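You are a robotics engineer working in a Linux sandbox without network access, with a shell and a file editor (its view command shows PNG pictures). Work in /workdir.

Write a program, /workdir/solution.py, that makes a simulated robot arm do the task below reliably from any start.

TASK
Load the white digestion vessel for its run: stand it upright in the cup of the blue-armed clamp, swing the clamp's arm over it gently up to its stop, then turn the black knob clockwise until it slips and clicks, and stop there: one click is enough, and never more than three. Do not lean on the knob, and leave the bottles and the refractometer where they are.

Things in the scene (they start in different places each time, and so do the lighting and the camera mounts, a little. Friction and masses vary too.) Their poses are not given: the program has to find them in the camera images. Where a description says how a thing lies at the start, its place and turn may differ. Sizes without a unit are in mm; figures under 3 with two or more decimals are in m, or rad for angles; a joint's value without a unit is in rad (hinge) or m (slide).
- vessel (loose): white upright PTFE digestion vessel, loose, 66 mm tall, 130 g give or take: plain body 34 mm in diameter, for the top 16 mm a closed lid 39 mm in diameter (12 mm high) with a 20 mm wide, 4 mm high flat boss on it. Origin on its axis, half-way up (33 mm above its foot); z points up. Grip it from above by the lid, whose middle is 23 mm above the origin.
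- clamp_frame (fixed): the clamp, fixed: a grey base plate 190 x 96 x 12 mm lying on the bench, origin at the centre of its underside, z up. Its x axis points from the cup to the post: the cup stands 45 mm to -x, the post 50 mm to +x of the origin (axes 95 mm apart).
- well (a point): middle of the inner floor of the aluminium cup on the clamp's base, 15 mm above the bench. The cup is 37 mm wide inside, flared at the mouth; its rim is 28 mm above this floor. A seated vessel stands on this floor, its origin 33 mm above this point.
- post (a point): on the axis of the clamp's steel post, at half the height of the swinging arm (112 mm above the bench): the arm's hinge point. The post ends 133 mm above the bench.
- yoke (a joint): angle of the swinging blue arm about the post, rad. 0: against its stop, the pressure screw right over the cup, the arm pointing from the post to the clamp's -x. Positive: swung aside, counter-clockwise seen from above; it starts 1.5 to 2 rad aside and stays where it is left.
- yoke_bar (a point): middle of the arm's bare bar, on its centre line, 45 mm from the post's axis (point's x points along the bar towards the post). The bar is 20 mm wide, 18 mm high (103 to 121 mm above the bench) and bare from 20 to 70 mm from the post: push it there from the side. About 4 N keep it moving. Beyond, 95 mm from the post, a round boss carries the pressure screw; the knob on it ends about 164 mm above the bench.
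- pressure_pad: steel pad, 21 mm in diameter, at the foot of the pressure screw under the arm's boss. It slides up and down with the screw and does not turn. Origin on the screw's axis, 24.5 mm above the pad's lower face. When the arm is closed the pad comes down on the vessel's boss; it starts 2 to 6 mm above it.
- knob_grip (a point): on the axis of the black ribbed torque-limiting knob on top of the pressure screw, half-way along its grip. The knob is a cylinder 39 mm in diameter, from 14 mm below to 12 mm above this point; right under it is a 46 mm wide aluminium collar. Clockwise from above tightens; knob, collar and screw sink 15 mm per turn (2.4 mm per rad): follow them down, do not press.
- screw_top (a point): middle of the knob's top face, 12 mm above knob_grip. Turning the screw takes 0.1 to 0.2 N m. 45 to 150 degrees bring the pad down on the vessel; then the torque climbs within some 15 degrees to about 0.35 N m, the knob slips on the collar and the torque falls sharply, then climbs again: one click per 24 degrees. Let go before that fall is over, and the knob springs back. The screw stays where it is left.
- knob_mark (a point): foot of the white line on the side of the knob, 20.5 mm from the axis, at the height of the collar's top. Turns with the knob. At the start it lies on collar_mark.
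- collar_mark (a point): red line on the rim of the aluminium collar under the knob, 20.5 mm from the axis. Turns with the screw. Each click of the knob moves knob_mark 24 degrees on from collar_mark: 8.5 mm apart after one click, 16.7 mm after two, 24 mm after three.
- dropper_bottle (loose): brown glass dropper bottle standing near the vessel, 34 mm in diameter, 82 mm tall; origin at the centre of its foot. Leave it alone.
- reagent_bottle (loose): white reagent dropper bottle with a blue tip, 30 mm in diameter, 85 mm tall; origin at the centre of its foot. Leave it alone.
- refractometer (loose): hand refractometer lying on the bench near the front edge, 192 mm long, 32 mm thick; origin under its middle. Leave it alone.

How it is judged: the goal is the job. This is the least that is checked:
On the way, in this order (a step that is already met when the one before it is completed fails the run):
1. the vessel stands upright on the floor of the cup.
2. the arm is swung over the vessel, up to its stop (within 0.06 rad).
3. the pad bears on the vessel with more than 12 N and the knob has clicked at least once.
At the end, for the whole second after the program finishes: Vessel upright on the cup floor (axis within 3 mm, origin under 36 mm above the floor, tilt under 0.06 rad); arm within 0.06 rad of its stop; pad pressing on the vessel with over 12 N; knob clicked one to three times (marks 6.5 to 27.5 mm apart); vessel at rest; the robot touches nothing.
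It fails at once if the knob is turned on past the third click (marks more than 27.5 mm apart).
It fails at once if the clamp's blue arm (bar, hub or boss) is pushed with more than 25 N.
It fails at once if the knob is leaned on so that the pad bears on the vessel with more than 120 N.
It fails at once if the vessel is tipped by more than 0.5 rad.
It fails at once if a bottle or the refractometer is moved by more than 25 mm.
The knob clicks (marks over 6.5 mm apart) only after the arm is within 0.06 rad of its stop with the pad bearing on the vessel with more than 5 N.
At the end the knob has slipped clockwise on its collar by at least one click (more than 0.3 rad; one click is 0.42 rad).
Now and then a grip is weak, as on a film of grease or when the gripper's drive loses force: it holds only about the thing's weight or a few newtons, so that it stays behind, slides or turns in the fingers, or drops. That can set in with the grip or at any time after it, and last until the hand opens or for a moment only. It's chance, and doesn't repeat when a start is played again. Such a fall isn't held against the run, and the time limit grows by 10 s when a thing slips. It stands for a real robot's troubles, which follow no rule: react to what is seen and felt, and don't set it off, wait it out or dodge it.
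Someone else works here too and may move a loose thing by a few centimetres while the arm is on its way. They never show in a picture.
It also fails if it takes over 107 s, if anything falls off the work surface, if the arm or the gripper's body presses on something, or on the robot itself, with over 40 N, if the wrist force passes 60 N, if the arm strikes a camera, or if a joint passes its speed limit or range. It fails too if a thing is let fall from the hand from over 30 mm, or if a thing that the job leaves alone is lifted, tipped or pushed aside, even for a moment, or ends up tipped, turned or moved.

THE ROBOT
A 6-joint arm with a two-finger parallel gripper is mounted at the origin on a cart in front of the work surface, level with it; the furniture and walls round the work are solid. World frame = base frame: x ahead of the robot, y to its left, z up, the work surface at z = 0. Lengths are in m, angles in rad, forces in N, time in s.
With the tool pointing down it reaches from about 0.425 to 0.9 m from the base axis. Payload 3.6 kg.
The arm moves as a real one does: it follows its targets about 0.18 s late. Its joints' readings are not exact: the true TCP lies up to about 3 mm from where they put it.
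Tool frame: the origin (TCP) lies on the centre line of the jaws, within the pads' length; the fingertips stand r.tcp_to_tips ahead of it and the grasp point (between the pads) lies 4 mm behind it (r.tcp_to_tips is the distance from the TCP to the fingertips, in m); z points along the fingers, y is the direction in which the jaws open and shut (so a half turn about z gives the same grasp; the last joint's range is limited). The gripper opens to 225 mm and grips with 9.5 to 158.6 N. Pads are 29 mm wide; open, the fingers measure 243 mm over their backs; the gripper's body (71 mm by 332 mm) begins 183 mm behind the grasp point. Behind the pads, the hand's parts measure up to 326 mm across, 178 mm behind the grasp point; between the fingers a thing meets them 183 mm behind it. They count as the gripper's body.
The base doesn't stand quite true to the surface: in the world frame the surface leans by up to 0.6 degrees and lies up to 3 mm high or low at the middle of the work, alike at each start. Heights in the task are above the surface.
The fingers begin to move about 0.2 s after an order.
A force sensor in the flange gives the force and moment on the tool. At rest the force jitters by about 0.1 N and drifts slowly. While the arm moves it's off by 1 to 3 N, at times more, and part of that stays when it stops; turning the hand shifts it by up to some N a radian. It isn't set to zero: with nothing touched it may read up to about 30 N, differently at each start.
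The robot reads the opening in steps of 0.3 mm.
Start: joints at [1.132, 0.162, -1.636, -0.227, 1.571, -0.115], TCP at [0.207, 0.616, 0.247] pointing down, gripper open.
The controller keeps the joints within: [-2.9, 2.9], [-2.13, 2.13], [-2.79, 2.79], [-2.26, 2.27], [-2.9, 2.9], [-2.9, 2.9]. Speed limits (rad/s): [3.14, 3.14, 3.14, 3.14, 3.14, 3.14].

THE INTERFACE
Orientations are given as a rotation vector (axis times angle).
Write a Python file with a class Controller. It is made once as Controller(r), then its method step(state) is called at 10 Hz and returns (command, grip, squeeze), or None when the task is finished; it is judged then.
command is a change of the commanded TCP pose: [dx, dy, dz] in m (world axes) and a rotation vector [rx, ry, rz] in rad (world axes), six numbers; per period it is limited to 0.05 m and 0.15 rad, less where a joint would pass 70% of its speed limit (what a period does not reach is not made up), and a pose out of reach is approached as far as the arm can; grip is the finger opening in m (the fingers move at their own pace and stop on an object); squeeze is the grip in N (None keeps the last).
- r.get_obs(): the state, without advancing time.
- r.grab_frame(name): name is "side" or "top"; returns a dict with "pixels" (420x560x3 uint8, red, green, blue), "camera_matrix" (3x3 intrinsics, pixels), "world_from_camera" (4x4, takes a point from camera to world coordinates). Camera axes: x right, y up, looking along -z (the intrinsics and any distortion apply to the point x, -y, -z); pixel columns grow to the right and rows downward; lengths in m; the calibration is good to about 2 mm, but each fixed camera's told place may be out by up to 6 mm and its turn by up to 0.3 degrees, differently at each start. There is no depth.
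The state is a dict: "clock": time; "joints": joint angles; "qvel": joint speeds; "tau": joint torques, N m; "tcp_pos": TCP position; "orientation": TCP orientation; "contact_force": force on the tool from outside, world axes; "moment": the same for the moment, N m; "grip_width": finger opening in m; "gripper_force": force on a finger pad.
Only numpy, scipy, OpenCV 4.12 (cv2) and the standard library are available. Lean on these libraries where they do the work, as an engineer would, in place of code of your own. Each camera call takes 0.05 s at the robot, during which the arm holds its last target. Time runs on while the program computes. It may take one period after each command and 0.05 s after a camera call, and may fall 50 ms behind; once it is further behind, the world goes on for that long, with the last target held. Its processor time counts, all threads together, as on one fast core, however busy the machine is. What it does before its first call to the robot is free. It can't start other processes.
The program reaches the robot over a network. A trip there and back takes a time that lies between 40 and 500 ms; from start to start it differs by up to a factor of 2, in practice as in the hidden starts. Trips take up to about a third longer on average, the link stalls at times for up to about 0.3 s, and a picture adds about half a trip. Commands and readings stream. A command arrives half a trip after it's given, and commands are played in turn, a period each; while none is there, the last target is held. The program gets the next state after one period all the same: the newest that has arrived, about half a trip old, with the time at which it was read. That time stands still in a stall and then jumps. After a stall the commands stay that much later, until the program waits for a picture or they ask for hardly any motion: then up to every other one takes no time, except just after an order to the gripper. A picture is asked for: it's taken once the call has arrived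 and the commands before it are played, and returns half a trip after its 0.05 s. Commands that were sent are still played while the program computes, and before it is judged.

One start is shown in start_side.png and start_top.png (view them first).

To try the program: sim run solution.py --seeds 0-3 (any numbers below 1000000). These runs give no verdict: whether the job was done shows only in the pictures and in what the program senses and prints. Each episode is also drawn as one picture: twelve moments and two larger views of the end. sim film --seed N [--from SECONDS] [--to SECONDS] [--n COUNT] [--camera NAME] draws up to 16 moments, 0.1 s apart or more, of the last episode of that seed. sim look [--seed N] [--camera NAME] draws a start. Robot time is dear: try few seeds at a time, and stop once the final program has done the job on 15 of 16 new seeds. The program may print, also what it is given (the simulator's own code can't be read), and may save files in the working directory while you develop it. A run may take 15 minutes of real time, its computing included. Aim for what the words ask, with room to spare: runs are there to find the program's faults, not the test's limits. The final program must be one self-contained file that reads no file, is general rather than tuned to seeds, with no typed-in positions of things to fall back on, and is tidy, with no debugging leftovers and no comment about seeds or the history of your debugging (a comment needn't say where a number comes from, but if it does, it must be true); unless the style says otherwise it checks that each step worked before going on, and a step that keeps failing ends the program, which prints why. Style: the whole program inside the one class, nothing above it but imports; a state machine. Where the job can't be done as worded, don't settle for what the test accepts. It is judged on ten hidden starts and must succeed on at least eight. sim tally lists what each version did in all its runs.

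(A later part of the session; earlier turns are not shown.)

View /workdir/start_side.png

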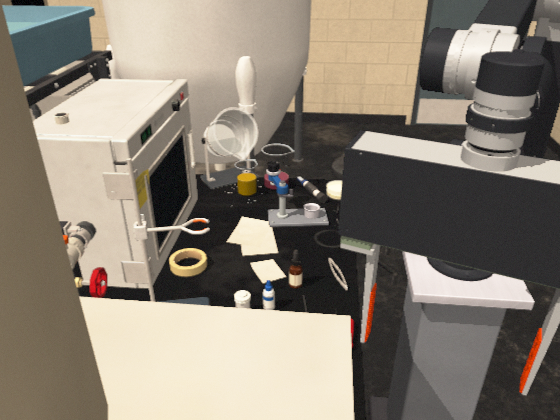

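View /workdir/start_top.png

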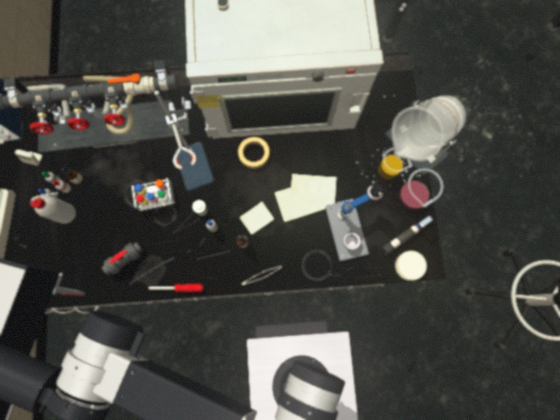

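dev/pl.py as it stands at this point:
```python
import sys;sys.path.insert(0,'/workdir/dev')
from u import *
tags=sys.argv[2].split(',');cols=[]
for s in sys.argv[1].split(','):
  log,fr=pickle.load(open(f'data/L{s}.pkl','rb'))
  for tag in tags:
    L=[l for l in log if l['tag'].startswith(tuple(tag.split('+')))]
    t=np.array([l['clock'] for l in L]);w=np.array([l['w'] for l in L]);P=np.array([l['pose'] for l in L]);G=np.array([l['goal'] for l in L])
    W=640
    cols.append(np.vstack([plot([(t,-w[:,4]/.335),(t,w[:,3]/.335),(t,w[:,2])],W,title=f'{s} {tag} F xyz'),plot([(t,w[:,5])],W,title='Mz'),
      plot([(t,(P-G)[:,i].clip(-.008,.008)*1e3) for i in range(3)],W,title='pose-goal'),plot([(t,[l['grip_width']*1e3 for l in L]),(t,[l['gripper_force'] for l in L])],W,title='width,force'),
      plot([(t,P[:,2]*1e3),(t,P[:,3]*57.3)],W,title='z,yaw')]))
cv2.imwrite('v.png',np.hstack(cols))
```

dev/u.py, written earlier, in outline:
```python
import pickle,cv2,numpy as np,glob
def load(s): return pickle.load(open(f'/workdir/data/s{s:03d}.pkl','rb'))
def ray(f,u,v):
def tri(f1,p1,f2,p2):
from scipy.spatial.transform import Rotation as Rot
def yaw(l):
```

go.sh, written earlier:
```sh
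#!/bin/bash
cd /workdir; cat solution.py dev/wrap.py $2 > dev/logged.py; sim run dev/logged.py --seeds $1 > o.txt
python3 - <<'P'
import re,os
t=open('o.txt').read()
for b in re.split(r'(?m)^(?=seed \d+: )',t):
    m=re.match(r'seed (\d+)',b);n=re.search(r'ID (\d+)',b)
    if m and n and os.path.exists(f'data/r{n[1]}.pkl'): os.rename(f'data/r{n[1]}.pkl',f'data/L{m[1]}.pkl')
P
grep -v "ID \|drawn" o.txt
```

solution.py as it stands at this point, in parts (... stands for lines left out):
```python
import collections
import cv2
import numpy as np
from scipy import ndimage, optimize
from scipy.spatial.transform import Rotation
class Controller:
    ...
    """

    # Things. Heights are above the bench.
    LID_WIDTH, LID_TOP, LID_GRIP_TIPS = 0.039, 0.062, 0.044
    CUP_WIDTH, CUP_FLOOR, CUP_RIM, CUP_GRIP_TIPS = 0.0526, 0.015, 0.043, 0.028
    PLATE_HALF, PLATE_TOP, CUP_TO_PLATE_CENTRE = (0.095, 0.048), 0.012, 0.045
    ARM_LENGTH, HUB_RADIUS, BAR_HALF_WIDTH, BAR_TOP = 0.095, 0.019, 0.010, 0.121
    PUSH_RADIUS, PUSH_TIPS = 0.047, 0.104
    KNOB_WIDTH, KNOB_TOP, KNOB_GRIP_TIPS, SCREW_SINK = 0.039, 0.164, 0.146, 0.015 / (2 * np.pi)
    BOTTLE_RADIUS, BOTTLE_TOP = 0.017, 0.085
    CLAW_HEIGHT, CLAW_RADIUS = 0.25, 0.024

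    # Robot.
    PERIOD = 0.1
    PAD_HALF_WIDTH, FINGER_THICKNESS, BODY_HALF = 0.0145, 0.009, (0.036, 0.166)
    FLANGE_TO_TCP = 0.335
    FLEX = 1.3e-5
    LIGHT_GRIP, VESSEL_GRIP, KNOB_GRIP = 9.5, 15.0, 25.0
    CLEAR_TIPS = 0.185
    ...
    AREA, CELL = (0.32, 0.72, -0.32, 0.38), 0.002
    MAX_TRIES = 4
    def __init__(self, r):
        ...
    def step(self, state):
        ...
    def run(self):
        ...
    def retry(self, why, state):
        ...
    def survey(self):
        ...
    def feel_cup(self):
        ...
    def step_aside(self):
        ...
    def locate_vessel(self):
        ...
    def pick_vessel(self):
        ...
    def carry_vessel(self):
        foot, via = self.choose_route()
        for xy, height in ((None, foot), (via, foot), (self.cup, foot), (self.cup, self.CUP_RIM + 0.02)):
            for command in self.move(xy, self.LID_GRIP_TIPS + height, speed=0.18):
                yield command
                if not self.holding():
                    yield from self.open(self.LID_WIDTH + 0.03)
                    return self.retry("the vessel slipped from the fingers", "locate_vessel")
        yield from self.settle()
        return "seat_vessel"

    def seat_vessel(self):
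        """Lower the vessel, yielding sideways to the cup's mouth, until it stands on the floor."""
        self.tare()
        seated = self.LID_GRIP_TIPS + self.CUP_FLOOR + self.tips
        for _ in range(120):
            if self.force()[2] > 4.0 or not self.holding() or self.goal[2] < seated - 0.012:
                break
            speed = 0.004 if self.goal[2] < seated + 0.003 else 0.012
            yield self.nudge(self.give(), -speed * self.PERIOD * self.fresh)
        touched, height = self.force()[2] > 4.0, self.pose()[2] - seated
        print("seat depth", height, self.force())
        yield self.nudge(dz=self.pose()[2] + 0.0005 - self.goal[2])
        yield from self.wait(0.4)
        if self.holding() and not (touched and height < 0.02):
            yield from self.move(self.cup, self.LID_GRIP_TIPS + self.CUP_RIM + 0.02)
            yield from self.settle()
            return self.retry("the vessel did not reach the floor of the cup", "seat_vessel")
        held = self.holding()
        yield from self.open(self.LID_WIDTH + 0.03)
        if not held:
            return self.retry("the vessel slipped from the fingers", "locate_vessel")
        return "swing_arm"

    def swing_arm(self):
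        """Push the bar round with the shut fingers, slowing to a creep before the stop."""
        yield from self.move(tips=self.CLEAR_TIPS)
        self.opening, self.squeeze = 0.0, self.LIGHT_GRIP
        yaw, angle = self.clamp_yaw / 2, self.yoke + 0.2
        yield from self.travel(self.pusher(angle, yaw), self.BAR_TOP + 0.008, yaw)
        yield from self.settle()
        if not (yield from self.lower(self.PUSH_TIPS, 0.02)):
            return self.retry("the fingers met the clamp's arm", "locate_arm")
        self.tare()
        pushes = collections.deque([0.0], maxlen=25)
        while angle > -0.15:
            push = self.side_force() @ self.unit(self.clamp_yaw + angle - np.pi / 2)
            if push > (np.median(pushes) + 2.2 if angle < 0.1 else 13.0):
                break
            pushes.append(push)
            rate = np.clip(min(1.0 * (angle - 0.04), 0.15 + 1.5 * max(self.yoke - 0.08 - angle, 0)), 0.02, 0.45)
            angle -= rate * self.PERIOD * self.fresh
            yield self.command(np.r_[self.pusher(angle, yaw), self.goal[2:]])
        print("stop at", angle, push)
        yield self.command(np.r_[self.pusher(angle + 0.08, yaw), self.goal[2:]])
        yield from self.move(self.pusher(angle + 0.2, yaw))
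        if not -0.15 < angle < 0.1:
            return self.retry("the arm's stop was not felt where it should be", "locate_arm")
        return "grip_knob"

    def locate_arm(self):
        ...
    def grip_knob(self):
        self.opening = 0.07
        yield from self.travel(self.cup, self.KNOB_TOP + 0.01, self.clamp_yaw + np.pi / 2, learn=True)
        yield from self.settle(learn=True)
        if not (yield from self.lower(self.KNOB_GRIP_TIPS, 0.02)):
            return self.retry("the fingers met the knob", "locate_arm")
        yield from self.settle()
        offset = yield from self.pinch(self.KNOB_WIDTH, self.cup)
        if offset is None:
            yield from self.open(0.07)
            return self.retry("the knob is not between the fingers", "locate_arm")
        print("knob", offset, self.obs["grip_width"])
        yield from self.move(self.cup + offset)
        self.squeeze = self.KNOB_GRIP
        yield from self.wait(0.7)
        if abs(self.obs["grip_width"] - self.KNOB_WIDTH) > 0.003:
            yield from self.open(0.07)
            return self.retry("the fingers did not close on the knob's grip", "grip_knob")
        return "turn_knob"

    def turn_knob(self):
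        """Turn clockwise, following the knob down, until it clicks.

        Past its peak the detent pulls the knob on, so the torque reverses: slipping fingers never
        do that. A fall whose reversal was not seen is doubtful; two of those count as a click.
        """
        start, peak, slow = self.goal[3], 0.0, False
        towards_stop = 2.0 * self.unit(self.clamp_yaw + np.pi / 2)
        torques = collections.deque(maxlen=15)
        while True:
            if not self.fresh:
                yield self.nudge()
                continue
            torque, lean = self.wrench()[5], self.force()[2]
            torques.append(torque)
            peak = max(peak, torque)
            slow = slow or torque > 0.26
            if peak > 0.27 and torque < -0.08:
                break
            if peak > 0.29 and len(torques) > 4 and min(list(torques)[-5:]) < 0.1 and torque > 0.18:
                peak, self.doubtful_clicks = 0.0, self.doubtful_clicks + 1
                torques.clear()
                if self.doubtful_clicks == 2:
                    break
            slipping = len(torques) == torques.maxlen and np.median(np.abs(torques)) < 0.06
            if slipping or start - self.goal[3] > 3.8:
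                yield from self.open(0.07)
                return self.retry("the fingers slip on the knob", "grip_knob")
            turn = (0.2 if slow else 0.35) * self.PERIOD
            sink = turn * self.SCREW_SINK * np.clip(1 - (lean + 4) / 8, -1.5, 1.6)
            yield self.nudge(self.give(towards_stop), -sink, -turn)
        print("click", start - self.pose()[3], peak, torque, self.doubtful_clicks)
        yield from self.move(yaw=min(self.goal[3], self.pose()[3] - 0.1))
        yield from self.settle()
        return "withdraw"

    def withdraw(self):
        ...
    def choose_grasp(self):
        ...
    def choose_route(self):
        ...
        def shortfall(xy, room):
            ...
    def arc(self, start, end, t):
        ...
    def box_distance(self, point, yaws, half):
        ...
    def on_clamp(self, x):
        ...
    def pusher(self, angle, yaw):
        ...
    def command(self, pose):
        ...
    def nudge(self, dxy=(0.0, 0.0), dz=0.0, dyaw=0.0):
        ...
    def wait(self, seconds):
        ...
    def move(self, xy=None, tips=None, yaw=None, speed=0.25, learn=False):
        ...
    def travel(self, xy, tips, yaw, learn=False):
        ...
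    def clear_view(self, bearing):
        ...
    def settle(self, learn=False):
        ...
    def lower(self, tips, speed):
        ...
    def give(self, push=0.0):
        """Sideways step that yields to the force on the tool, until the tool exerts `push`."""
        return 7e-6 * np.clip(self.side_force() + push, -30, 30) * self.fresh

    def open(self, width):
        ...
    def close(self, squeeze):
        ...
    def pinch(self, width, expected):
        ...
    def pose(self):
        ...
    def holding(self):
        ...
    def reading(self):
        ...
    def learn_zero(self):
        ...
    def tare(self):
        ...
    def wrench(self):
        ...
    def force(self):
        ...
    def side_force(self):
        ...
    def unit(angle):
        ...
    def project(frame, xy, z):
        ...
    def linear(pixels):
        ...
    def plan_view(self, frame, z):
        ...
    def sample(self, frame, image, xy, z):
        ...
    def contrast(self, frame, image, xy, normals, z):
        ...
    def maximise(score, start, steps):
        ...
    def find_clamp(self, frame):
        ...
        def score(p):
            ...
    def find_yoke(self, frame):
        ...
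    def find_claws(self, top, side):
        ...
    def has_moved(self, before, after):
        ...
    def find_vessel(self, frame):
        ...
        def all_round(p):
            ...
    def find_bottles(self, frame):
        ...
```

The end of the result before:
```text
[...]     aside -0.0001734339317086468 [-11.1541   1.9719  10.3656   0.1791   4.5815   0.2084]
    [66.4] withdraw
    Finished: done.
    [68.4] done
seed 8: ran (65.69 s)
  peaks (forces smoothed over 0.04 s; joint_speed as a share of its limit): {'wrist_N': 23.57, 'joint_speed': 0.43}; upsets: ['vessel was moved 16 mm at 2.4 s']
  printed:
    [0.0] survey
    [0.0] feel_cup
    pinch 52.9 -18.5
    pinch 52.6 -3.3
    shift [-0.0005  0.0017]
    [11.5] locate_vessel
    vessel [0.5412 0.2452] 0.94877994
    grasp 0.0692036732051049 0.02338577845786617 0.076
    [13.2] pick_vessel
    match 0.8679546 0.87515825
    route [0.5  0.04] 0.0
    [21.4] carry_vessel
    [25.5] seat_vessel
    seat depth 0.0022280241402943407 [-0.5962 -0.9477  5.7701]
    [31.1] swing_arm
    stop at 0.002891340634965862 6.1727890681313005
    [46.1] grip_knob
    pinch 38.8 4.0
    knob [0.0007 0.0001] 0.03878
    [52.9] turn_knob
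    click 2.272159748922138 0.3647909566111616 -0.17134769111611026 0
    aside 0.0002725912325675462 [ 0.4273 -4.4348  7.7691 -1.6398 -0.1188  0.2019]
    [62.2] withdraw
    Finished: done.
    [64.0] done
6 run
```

```bash
cd /workdir; python3 dev/pl.py 3 pick+carry+seat,swing+grip_k,turn+with; cp v.png v2.png;  python3 dev/pl.py 4,6,7 swing+grip_k+turn+with; ls pics; sim tally; python3 - <<'E'
import sys;sys.path.insert(0,'dev')
from u import *
log,fr=pickle.load(open('data/L6.pkl','rb'))
for l in log:
    if 20.4<l['clock']<23: print('%.2f'%l['clock'],l['pose'],l['w'].round(2),l['grip_width'],l['gripper_force'])
E
```

View /workdir/v2.png

View /workdir/v.png

```text
film_24_11.png
film_24_12.png
film_26_0.png
film_26_1.png
film_28_1.png
film_28_2.png
film_34_3.png
film_34_4.png
film_34_5.png
film_34_6.png
film_34_7.png
film_34_8.png
look_1.png
part_0_1.png
version 1, dev/probe.py: 2 runs, on seeds 0-1; peak wrist force 0 N, highest fall 0 mm, largest shift of a thing to be left alone 0 mm
version 2, dev/probe.py: 20 runs, on seeds 2-21; peak wrist force 0 N, highest fall 0 mm, largest shift of a thing to be left alone 0 mm
version 3, dev/e1.py: 2 runs, on seeds 11-12; peak wrist force 27 N, highest fall 0 mm, largest shift of a thing to be left alone 0 mm
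version 4, dev/logged.py: 2 runs, on seeds 0-1; peak wrist force 34 N, highest fall 0 mm, largest shift of a thing to be left alone 0 mm
version 5, dev/logged.py: 2 runs, on seeds 1-2; peak wrist force 38 N, highest fall 0 mm, largest shift of a thing to be left alone 0 mm
version 6, dev/logged.py: 6 runs, on seeds 3-8; peak wrist force 29 N, highest fall 0 mm, largest shift of a thing to be left alone 0 mm
The program as it stands hasn't run.
20.48 [0.5586 0.2151 0.0525 0.3494] [ 0.05  0.64 -0.15  0.03  0.01 -0.03] 0.065649 0.0
20.58 [0.5586 0.2151 0.0525 0.3494] [-0.2   0.71  0.08  0.04  0.02  0.  ] 0.05263 0.0
20.68 [0.5586 0.215  0.0525 0.3493] [-0.42  0.25 -0.21 -0.19 -0.02 -0.02] 0.039057 0.2650102972984314
20.77 [0.5586 0.215  0.0525 0.3493] [ 0.08  0.18 -0.59 -0.02  0.03 -0.01] 0.038503 15.000791251659393
20.88 [0.5586 0.215  0.0525 0.3494] [ 0.09  0.19 -0.67 -0.03  0.02 -0.01] 0.038503 15.000036209821701
20.98 [0.5586 0.215  0.0525 0.3493] [ 0.19 -0.13 -0.58 -0.11 -0.02 -0.03] 0.03878 3.5903873294591904
21.08 [0.5586 0.215  0.0525 0.3494] [ 0.02  0.01 -0.55 -0.11 -0.04 -0.02] 0.03878 3.4792255237698555
21.18 [0.5586 0.215  0.0525 0.3493] [-0.01 -0.06 -0.55 -0.11 -0.02 -0.  ] 0.03878 3.4770603105425835
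21.28 [0.5582 0.2149 0.0524 0.3494] [ 1.8   0.2  -1.17 -0.12 -0.33 -0.01] 0.03878 3.476795330643654
21.38 [0.554  0.2139 0.0552 0.3493] [-0.26  0.41 -4.79 -0.02  0.13 -0.01] 0.03878 3.477034270763397
21.48 [0.5548 0.214  0.0672 0.3493] [ 0.55  1.1  -1.55  0.09 -0.02 -0.01] 0.038503 3.131253607571125
21.58 [0.5555 0.2142 0.0812 0.3493] [-0.24 -1.02 -0.71  0.02 -0.06  0.01] 0.013573 0.0
21.66 [0.5557 0.2143 0.0914 0.3493] [-0.8   0.2   0.33  0.05 -0.03 -0.  ] 0.00277 0.0
21.78 [0.5561 0.2144 0.1039 0.3493] [ 0.34  0.09  0.41  0.03 -0.02 -0.02] 0.000554 0.0
21.87 [0.5567 0.2145 0.109  0.3493] [-0.04 -0.08  1.03  0.05 -0.04 -0.02] 0.000554 0.0
21.98 [0.5574 0.2147 0.1125 0.3493] [ 0.46  0.17 -0.95  0.01 -0.03  0.01] 0.006925000000000001 0.0
22.07 [0.5578 0.2148 0.1137 0.3493] [-0.16 -0.09 -1.07  0.02 -0.02 -0.01] 0.018282 0.0
22.18 [0.5581 0.2149 0.1146 0.3493] [-0.17 -0.03 -0.94 -0.   -0.02 -0.01] 0.031855 0.0
22.28 [0.5583 0.2149 0.115  0.3493] [ 0.01 -0.06 -1.01  0.   -0.01 -0.03] 0.046259 0.0
22.38 [0.5584 0.2149 0.1152 0.3493] [ 0.14 -0.2  -0.99  0.01 -0.01 -0.01] 0.059832 0.0
22.48 [0.5585 0.215  0.1154 0.3493] [-0.29  0.23 -1.13  0.04  0.01 -0.02] 0.06786500000000001 0.0
22.58 [0.5586 0.215  0.1155 0.3493] [-0.33  0.18 -1.13  0.03 -0.   -0.01] 0.068973 0.0
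22.68 [0.5586 0.2149 0.1156 0.3493] [-0.32  0.43 -2.22  0.04 -0.01 -0.02] 0.068973 0.0
22.78 [0.5583 0.2149 0.1178 0.3493] [ 0.48  0.29 -2.62  0.02  0.01 -0.01] 0.068973 0.0
22.88 [0.5583 0.2149 0.1247 0.3493] [-0.    1.4  -3.    0.02  0.01 -0.02] 0.068973 0.0
22.98 [0.5586 0.215  0.1394 0.3493] [-0.05  1.57 -1.54  0.04  0.01 -0.03] 0.068973 0.0
```

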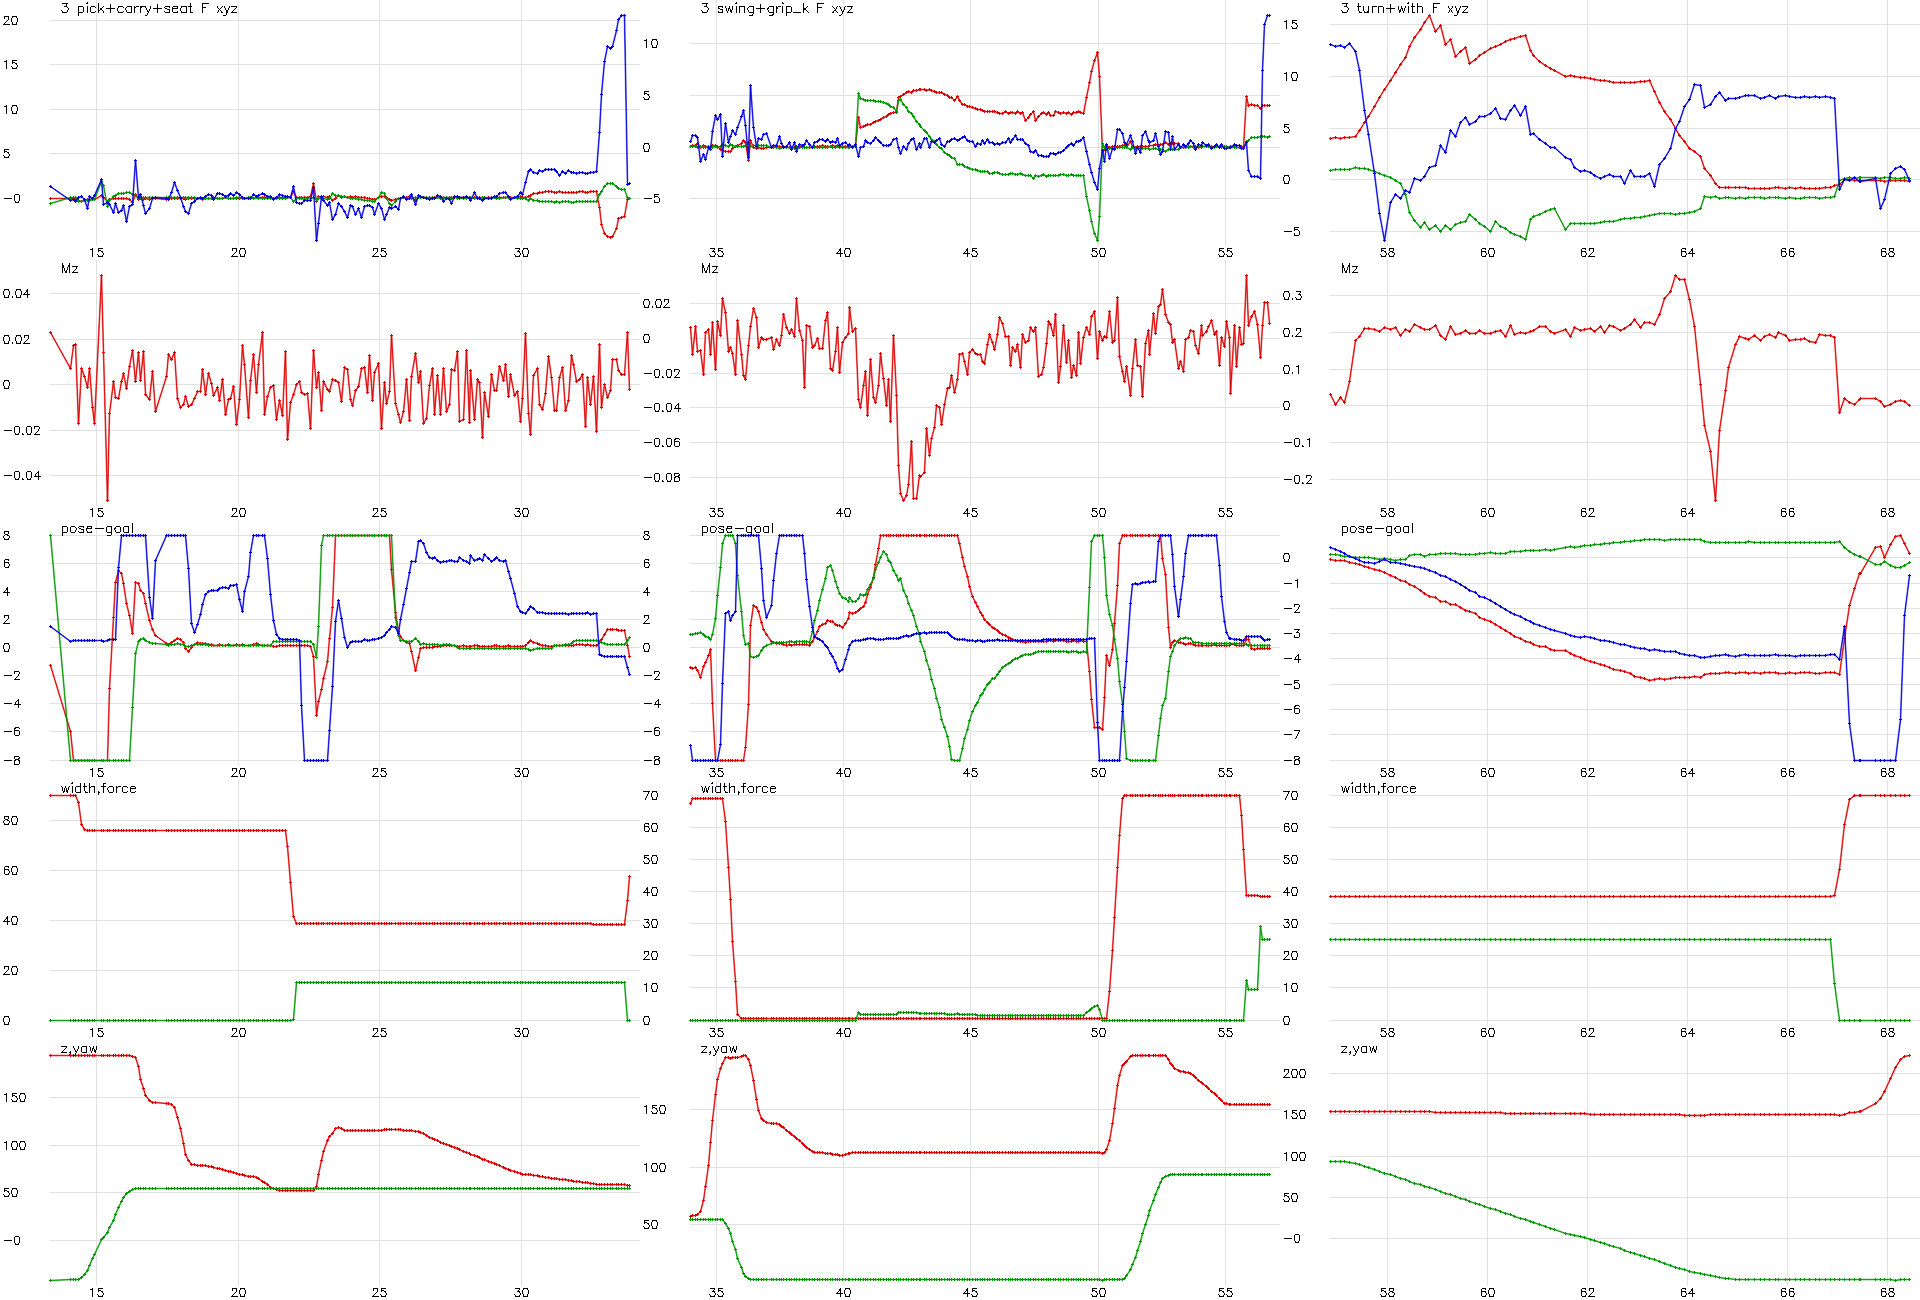

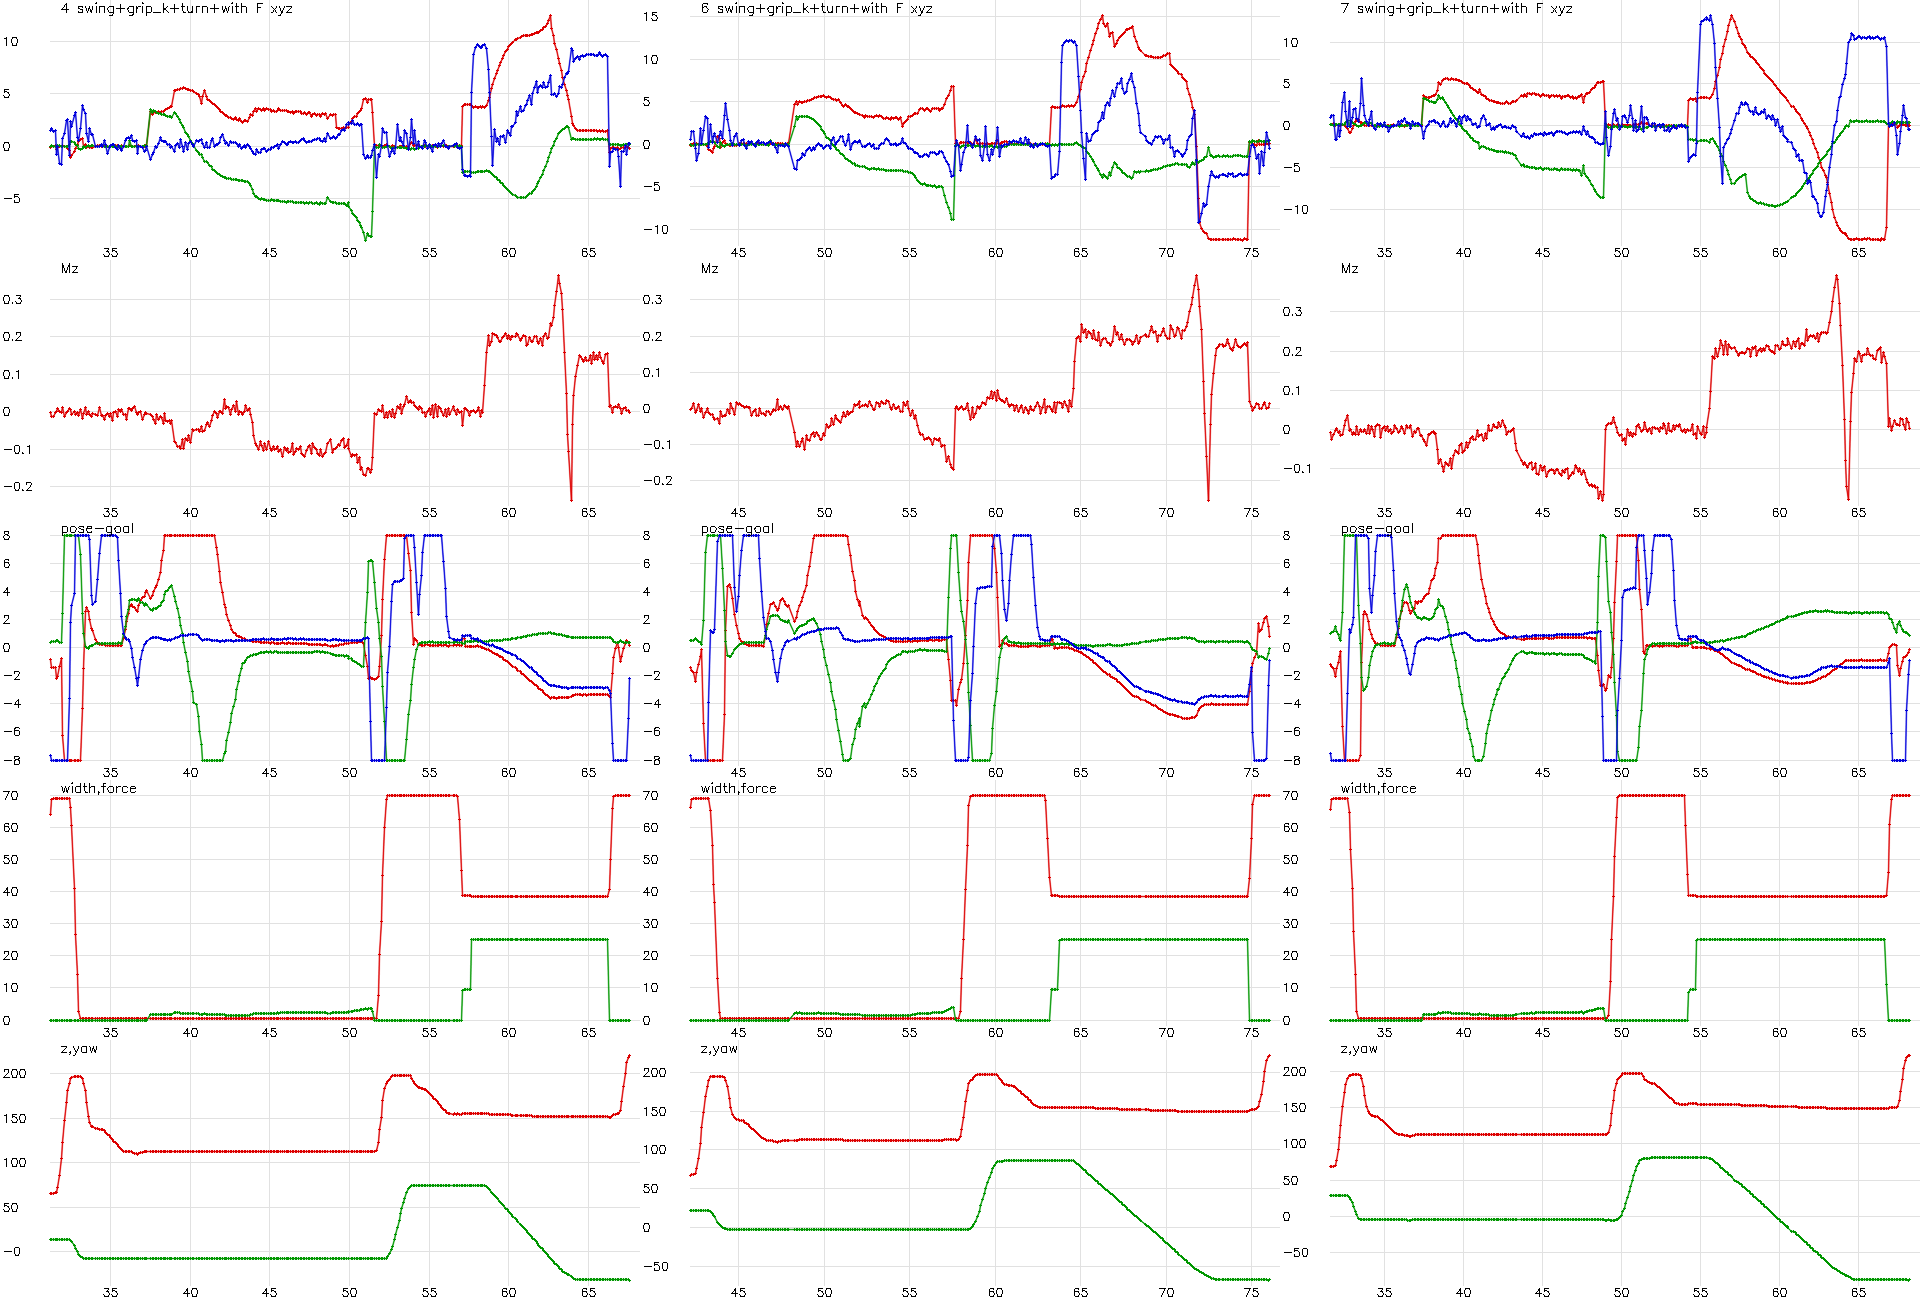

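```bash
cd /workdir; python3 - <<'E'
s=open('solution.py').read()
def rep(a,b):
    global s
    assert a in s,a
    s=s.replace(a,b)
rep("yaw, angle = self.clamp_yaw / 2, self.yoke + 0.2","yaw = self.clamp_yaw - 0.12  # askew, so that the same finger edge bears right up to the stop\n        angle = self.yoke + 0.2")
rep("= 0.047, 0.104","= 0.045, 0.104")
rep("""            sink = turn * self.SCREW_SINK * np.clip(1 - (lean + 4) / 8, -1.5, 1.6)
""","""            sink = turn * self.SCREW_SINK * np.interp(lean, [-10, 0, 8, 15, 25], [1.4, 1.0, 0.0, 0.0, -2.0])
            if slow:
                sink = min(sink, 0.0)
""")
rep("            slow = slow or torque > 0.26\n","            slow = peak > 0.27\n")
rep("if peak > 0.27 and torque < -0.08:","if slow and torque < -0.08:")
rep("""        yield from self.move(yaw=min(self.goal[3], self.pose()[3] - 0.1))
        yield from self.settle()
""","""        yield from self.move(yaw=min(self.goal[3], self.pose()[3] - 0.1))
        yield from self.wait(0.5)
""")
rep("""        yield from self.move(self.cup + offset)
        self.squeeze""","""        if np.linalg.norm(offset) > 0.001:
            yield from self.move(self.cup + offset)
        self.squeeze""")
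rep("return 7e-6 *","return 5e-6 *")
rep("""        for _ in range(120):
            if self.force()[2] > 4.0 or not self.holding() or self.goal[2] < seated - 0.012:
                break
            speed = 0.004 if self.goal[2] < seated + 0.003 else 0.012
            yield self.nudge(self.give(), -speed * self.PERIOD * self.fresh)
        touched, height = self.force()[2] > 4.0, self.pose()[2] - seated
""","""        touched = False
        while not touched and self.holding() and self.goal[2] > seated - 0.012:
            near = self.goal[2] < seated + 0.005
            yield self.nudge(self.give(), -(0.004 if near else 0.012) * self.PERIOD * self.fresh)
            touched = self.force()[2] > (2.0 if near else 4.0)
        height = self.pose()[2] - seated
""")
rep("""        for xy, height in ((None, foot), (via, foot), (self.cup, foot), (self.cup, self.CUP_RIM + 0.02)):
            for command in self.move(xy, self.LID_GRIP_TIPS + height, speed=0.18):""","""        for xy, height, speed in ((None, foot, 0.09), (via, foot, 0.18), (self.cup, foot, 0.18),
                                  (self.cup, self.CUP_RIM + 0.02, 0.09)):
            for command in self.move(xy, self.LID_GRIP_TIPS + height, speed=speed):""")
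open('solution.py','w').write(s)
E
dev/go.sh 9-16 | grep -v "^    \[\|pinch\|route"; python3 dev/pl.py 9,11,13 swing+grip_k+turn+with
```

View /workdir/v.png

```text
seed 9: ran (64.94 s, 0.06 s of it while the program computed)
  peaks (forces smoothed over 0.04 s; joint_speed as a share of its limit): {'wrist_N': 27.88, 'joint_speed': 0.43}; upsets: ['vessel was moved 22 mm at 2.4 s']
  printed:
    shift [-0.0089 -0.0027]
    vessel [0.4669 0.2728] 0.9509393
    grasp 0.5092036732051053 0.00831653082418704 0.056
    match 0.998294 0.998294
    seat depth 0.0017549919947687648 [-0.6547  0.8381  3.0222]
    stop at -0.0003138528335576707 5.977072609840657
    knob [0.0007 0.0001] 0.03878
    click 1.208088211206867 0.3655213817734768 -0.09575576930478863 0
    aside 9.462351695229791e-05 [ 1.6621  2.7694  8.7856  1.1055 -0.5799  0.1202]
    Finished: done.
seed 10: ran (62.44 s, 0.05 s of it while the program computed)
  peaks (forces smoothed over 0.04 s; joint_speed as a share of its limit): {'wrist_N': 26.17, 'joint_speed': 0.43}
  printed:
    shift [-0.001  -0.0036]
    vessel [0.5923 0.1773] 0.9371497
    grasp 0.3092036732051051 0.03716335557082305 0.076
    match 0.9663336 0.9663336
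    seat depth 0.001712774595508157 [-0.6089 -0.3158  3.3529]
    stop at -0.008263040181079963 6.0269513785781825
    knob [ 0.0005 -0.0001] 0.03878
    click 1.2400827692076102 0.3563127584868785 -0.09270568124413309 0
    aside -0.00019665003758542634 [ 0.3989  0.7696 10.6941  0.3321 -0.242   0.1113]
    Finished: done.
seed 11: ran (69.86 s, 0.06 s of it while the program computed)
  peaks (forces smoothed over 0.04 s; joint_speed as a share of its limit): {'wrist_N': 28.2, 'joint_speed': 0.43}
  printed:
    shift [0.006  0.0009]
    vessel [0.591  0.1941] 0.9426238
    grasp 0.3092036732051051 0.036590847182232045 0.076
    match 0.99953836 0.99953836
    seat depth 0.00353392828316422 [-0.6284  0.9367  2.9816]
    stop at 0.0001317914730182279 5.800901741615344
    knob [ 0.0005 -0.0002] 0.03878
    click 2.0693047793587924 0.36978250703102317 -0.09358935219681289 0
    aside -0.00013114684668802704 [-3.3559  1.2158 11.7502  0.0658  1.1947  0.1379]
    Finished: done.
seed 12: ran (65.63 s, 0.06 s of it while the program computed)
  peaks (forces smoothed over 0.04 s; joint_speed as a share of its limit): {'wrist_N': 25.85, 'joint_speed': 0.43}
  printed:
    shift [-0.0034 -0.0043]
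    vessel [0.393  0.2321] 0.951715
    grasp 0.5492036732051053 0.06425135144592971 0.076
    match 0.9604066 0.9604066
    seat depth 0.0004136234591841925 [-0.6377  0.1231  5.5942]
    stop at -0.0028741514777598613 5.622354263105364
    knob [ 0.0005 -0.0001] 0.03878
    click 1.323789192825049 0.37299192939997844 -0.09436138075186616 0
    aside -0.0002754339747494289 [ 0.0865  0.3746 11.8378 -0.1217 -0.0781  0.1706]
    Finished: done.
seed 13: ran (77.85 s, 0.06 s of it while the program computed)
  peaks (forces smoothed over 0.04 s; joint_speed as a share of its limit): {'wrist_N': 36.14, 'joint_speed': 0.43}; upsets: ['vessel was moved 32 mm at 2.7 s']
  printed:
    shift [-0.0092 -0.0016]
    vessel [0.545  0.0637] 0.88023114
    grasp 0.10920367320510493 0.058749605583710285 0.076
    match 0.94965005 0.94965005
    seat depth 0.024247619176183302 [-6.133   3.7709 17.0705]
    31.2 s, seat_vessel: the vessel did not reach the floor of the cup
    seat depth 0.022094797306287578 [-3.5285  1.0522  8.9566]
    35.3 s, seat_vessel: the vessel did not reach the floor of the cup
    seat depth 0.020456769512816372 [-3.4748  1.6272  9.1594]
    39.7 s, seat_vessel: the vessel did not reach the floor of the cup
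    seat depth 0.01804494992823208 [-7.3967  6.1803 20.8013]
    stop at -0.005734817810239825 5.353362217562362
    knob [ 0.0006 -0.0001] 0.03878
    click 1.9856264575781006 0.35403739960987446 -0.13551528063206852 0
    aside -0.0003230437729252005 [-2.2602 -1.6907 10.3707 -0.9662  0.8086  0.1742]
    Finished: done.
seed 14: ran (67.59 s, 0.05 s of it while the program computed)
  peaks (forces smoothed over 0.04 s; joint_speed as a share of its limit): {'wrist_N': 24.99, 'joint_speed': 0.43}
  printed:
    shift [ 0.0005 -0.0072]
    vessel [0.4539 0.3092] 0.9430539
    grasp 0.5892036732051054 0.026465577536973033 0.076
    match 0.9078256 0.9078256
    seat depth 0.001804870557292934 [-1.1341  0.3637  3.3507]
    stop at -0.0021361544975227447 6.116477852270508
    knob [0.0006 0.0001] 0.03878
    click 2.1676917487393554 0.3565295935119569 -0.10089432836098397 0
    aside 6.723964954564912e-05 [-0.6998 -0.3154 10.073  -0.1907  0.0851  0.1286]
    Finished: done.
seed 15: ran (66.19 s, 0.05 s of it while the program computed)
  peaks (forces smoothed over 0.04 s; joint_speed as a share of its limit): {'wrist_N': 26.31, 'joint_speed': 0.43}
  printed:
    shift [-0.0015 -0.0045]
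    vessel [0.5068 0.291 ] 0.9473388
    grasp -0.8107963267948959 0.022222418125733882 0.076
    match 0.9855493 0.9855493
    seat depth 0.0017627830962360508 [-2.1543  0.9827  4.5361]
    stop at -0.004724919456668137 5.864422880827236
    knob [ 0.0005 -0.0001] 0.03878
    click 1.2417325416419671 0.3615467679312414 -0.09772603668068369 0
    aside -0.0002824532312710815 [ 0.0935  1.2394 10.0301  0.4842 -0.2398  0.1316]
    Finished: done.
seed 16: ran (64.68 s, 0.07 s of it while the program computed)
  peaks (forces smoothed over 0.04 s; joint_speed as a share of its limit): {'wrist_N': 25.96, 'joint_speed': 0.43}; upsets: ['vessel was moved 20 mm at 2.3 s']
  printed:
    shift [0.0001 0.0054]
    vessel [0.4672 0.1953] 0.949247
    grasp 0.3892036732051052 0.050105146468151104 0.076
    match 0.9247058 0.9247058
    seat depth 0.00025587387545374096 [-0.1692 -0.3149  3.5444]
    stop at 0.003955751162561586 6.137644670284615
    knob [ 0.0006 -0.    ] 0.03878
    click 1.9350143683135501 0.37293856666048514 -0.08822981817507392 0
    aside -0.00025381594579690066 [-0.7797 -0.2049 10.5135 -0.4253  0.2742  0.113 ]
    Finished: done.
8 run
```

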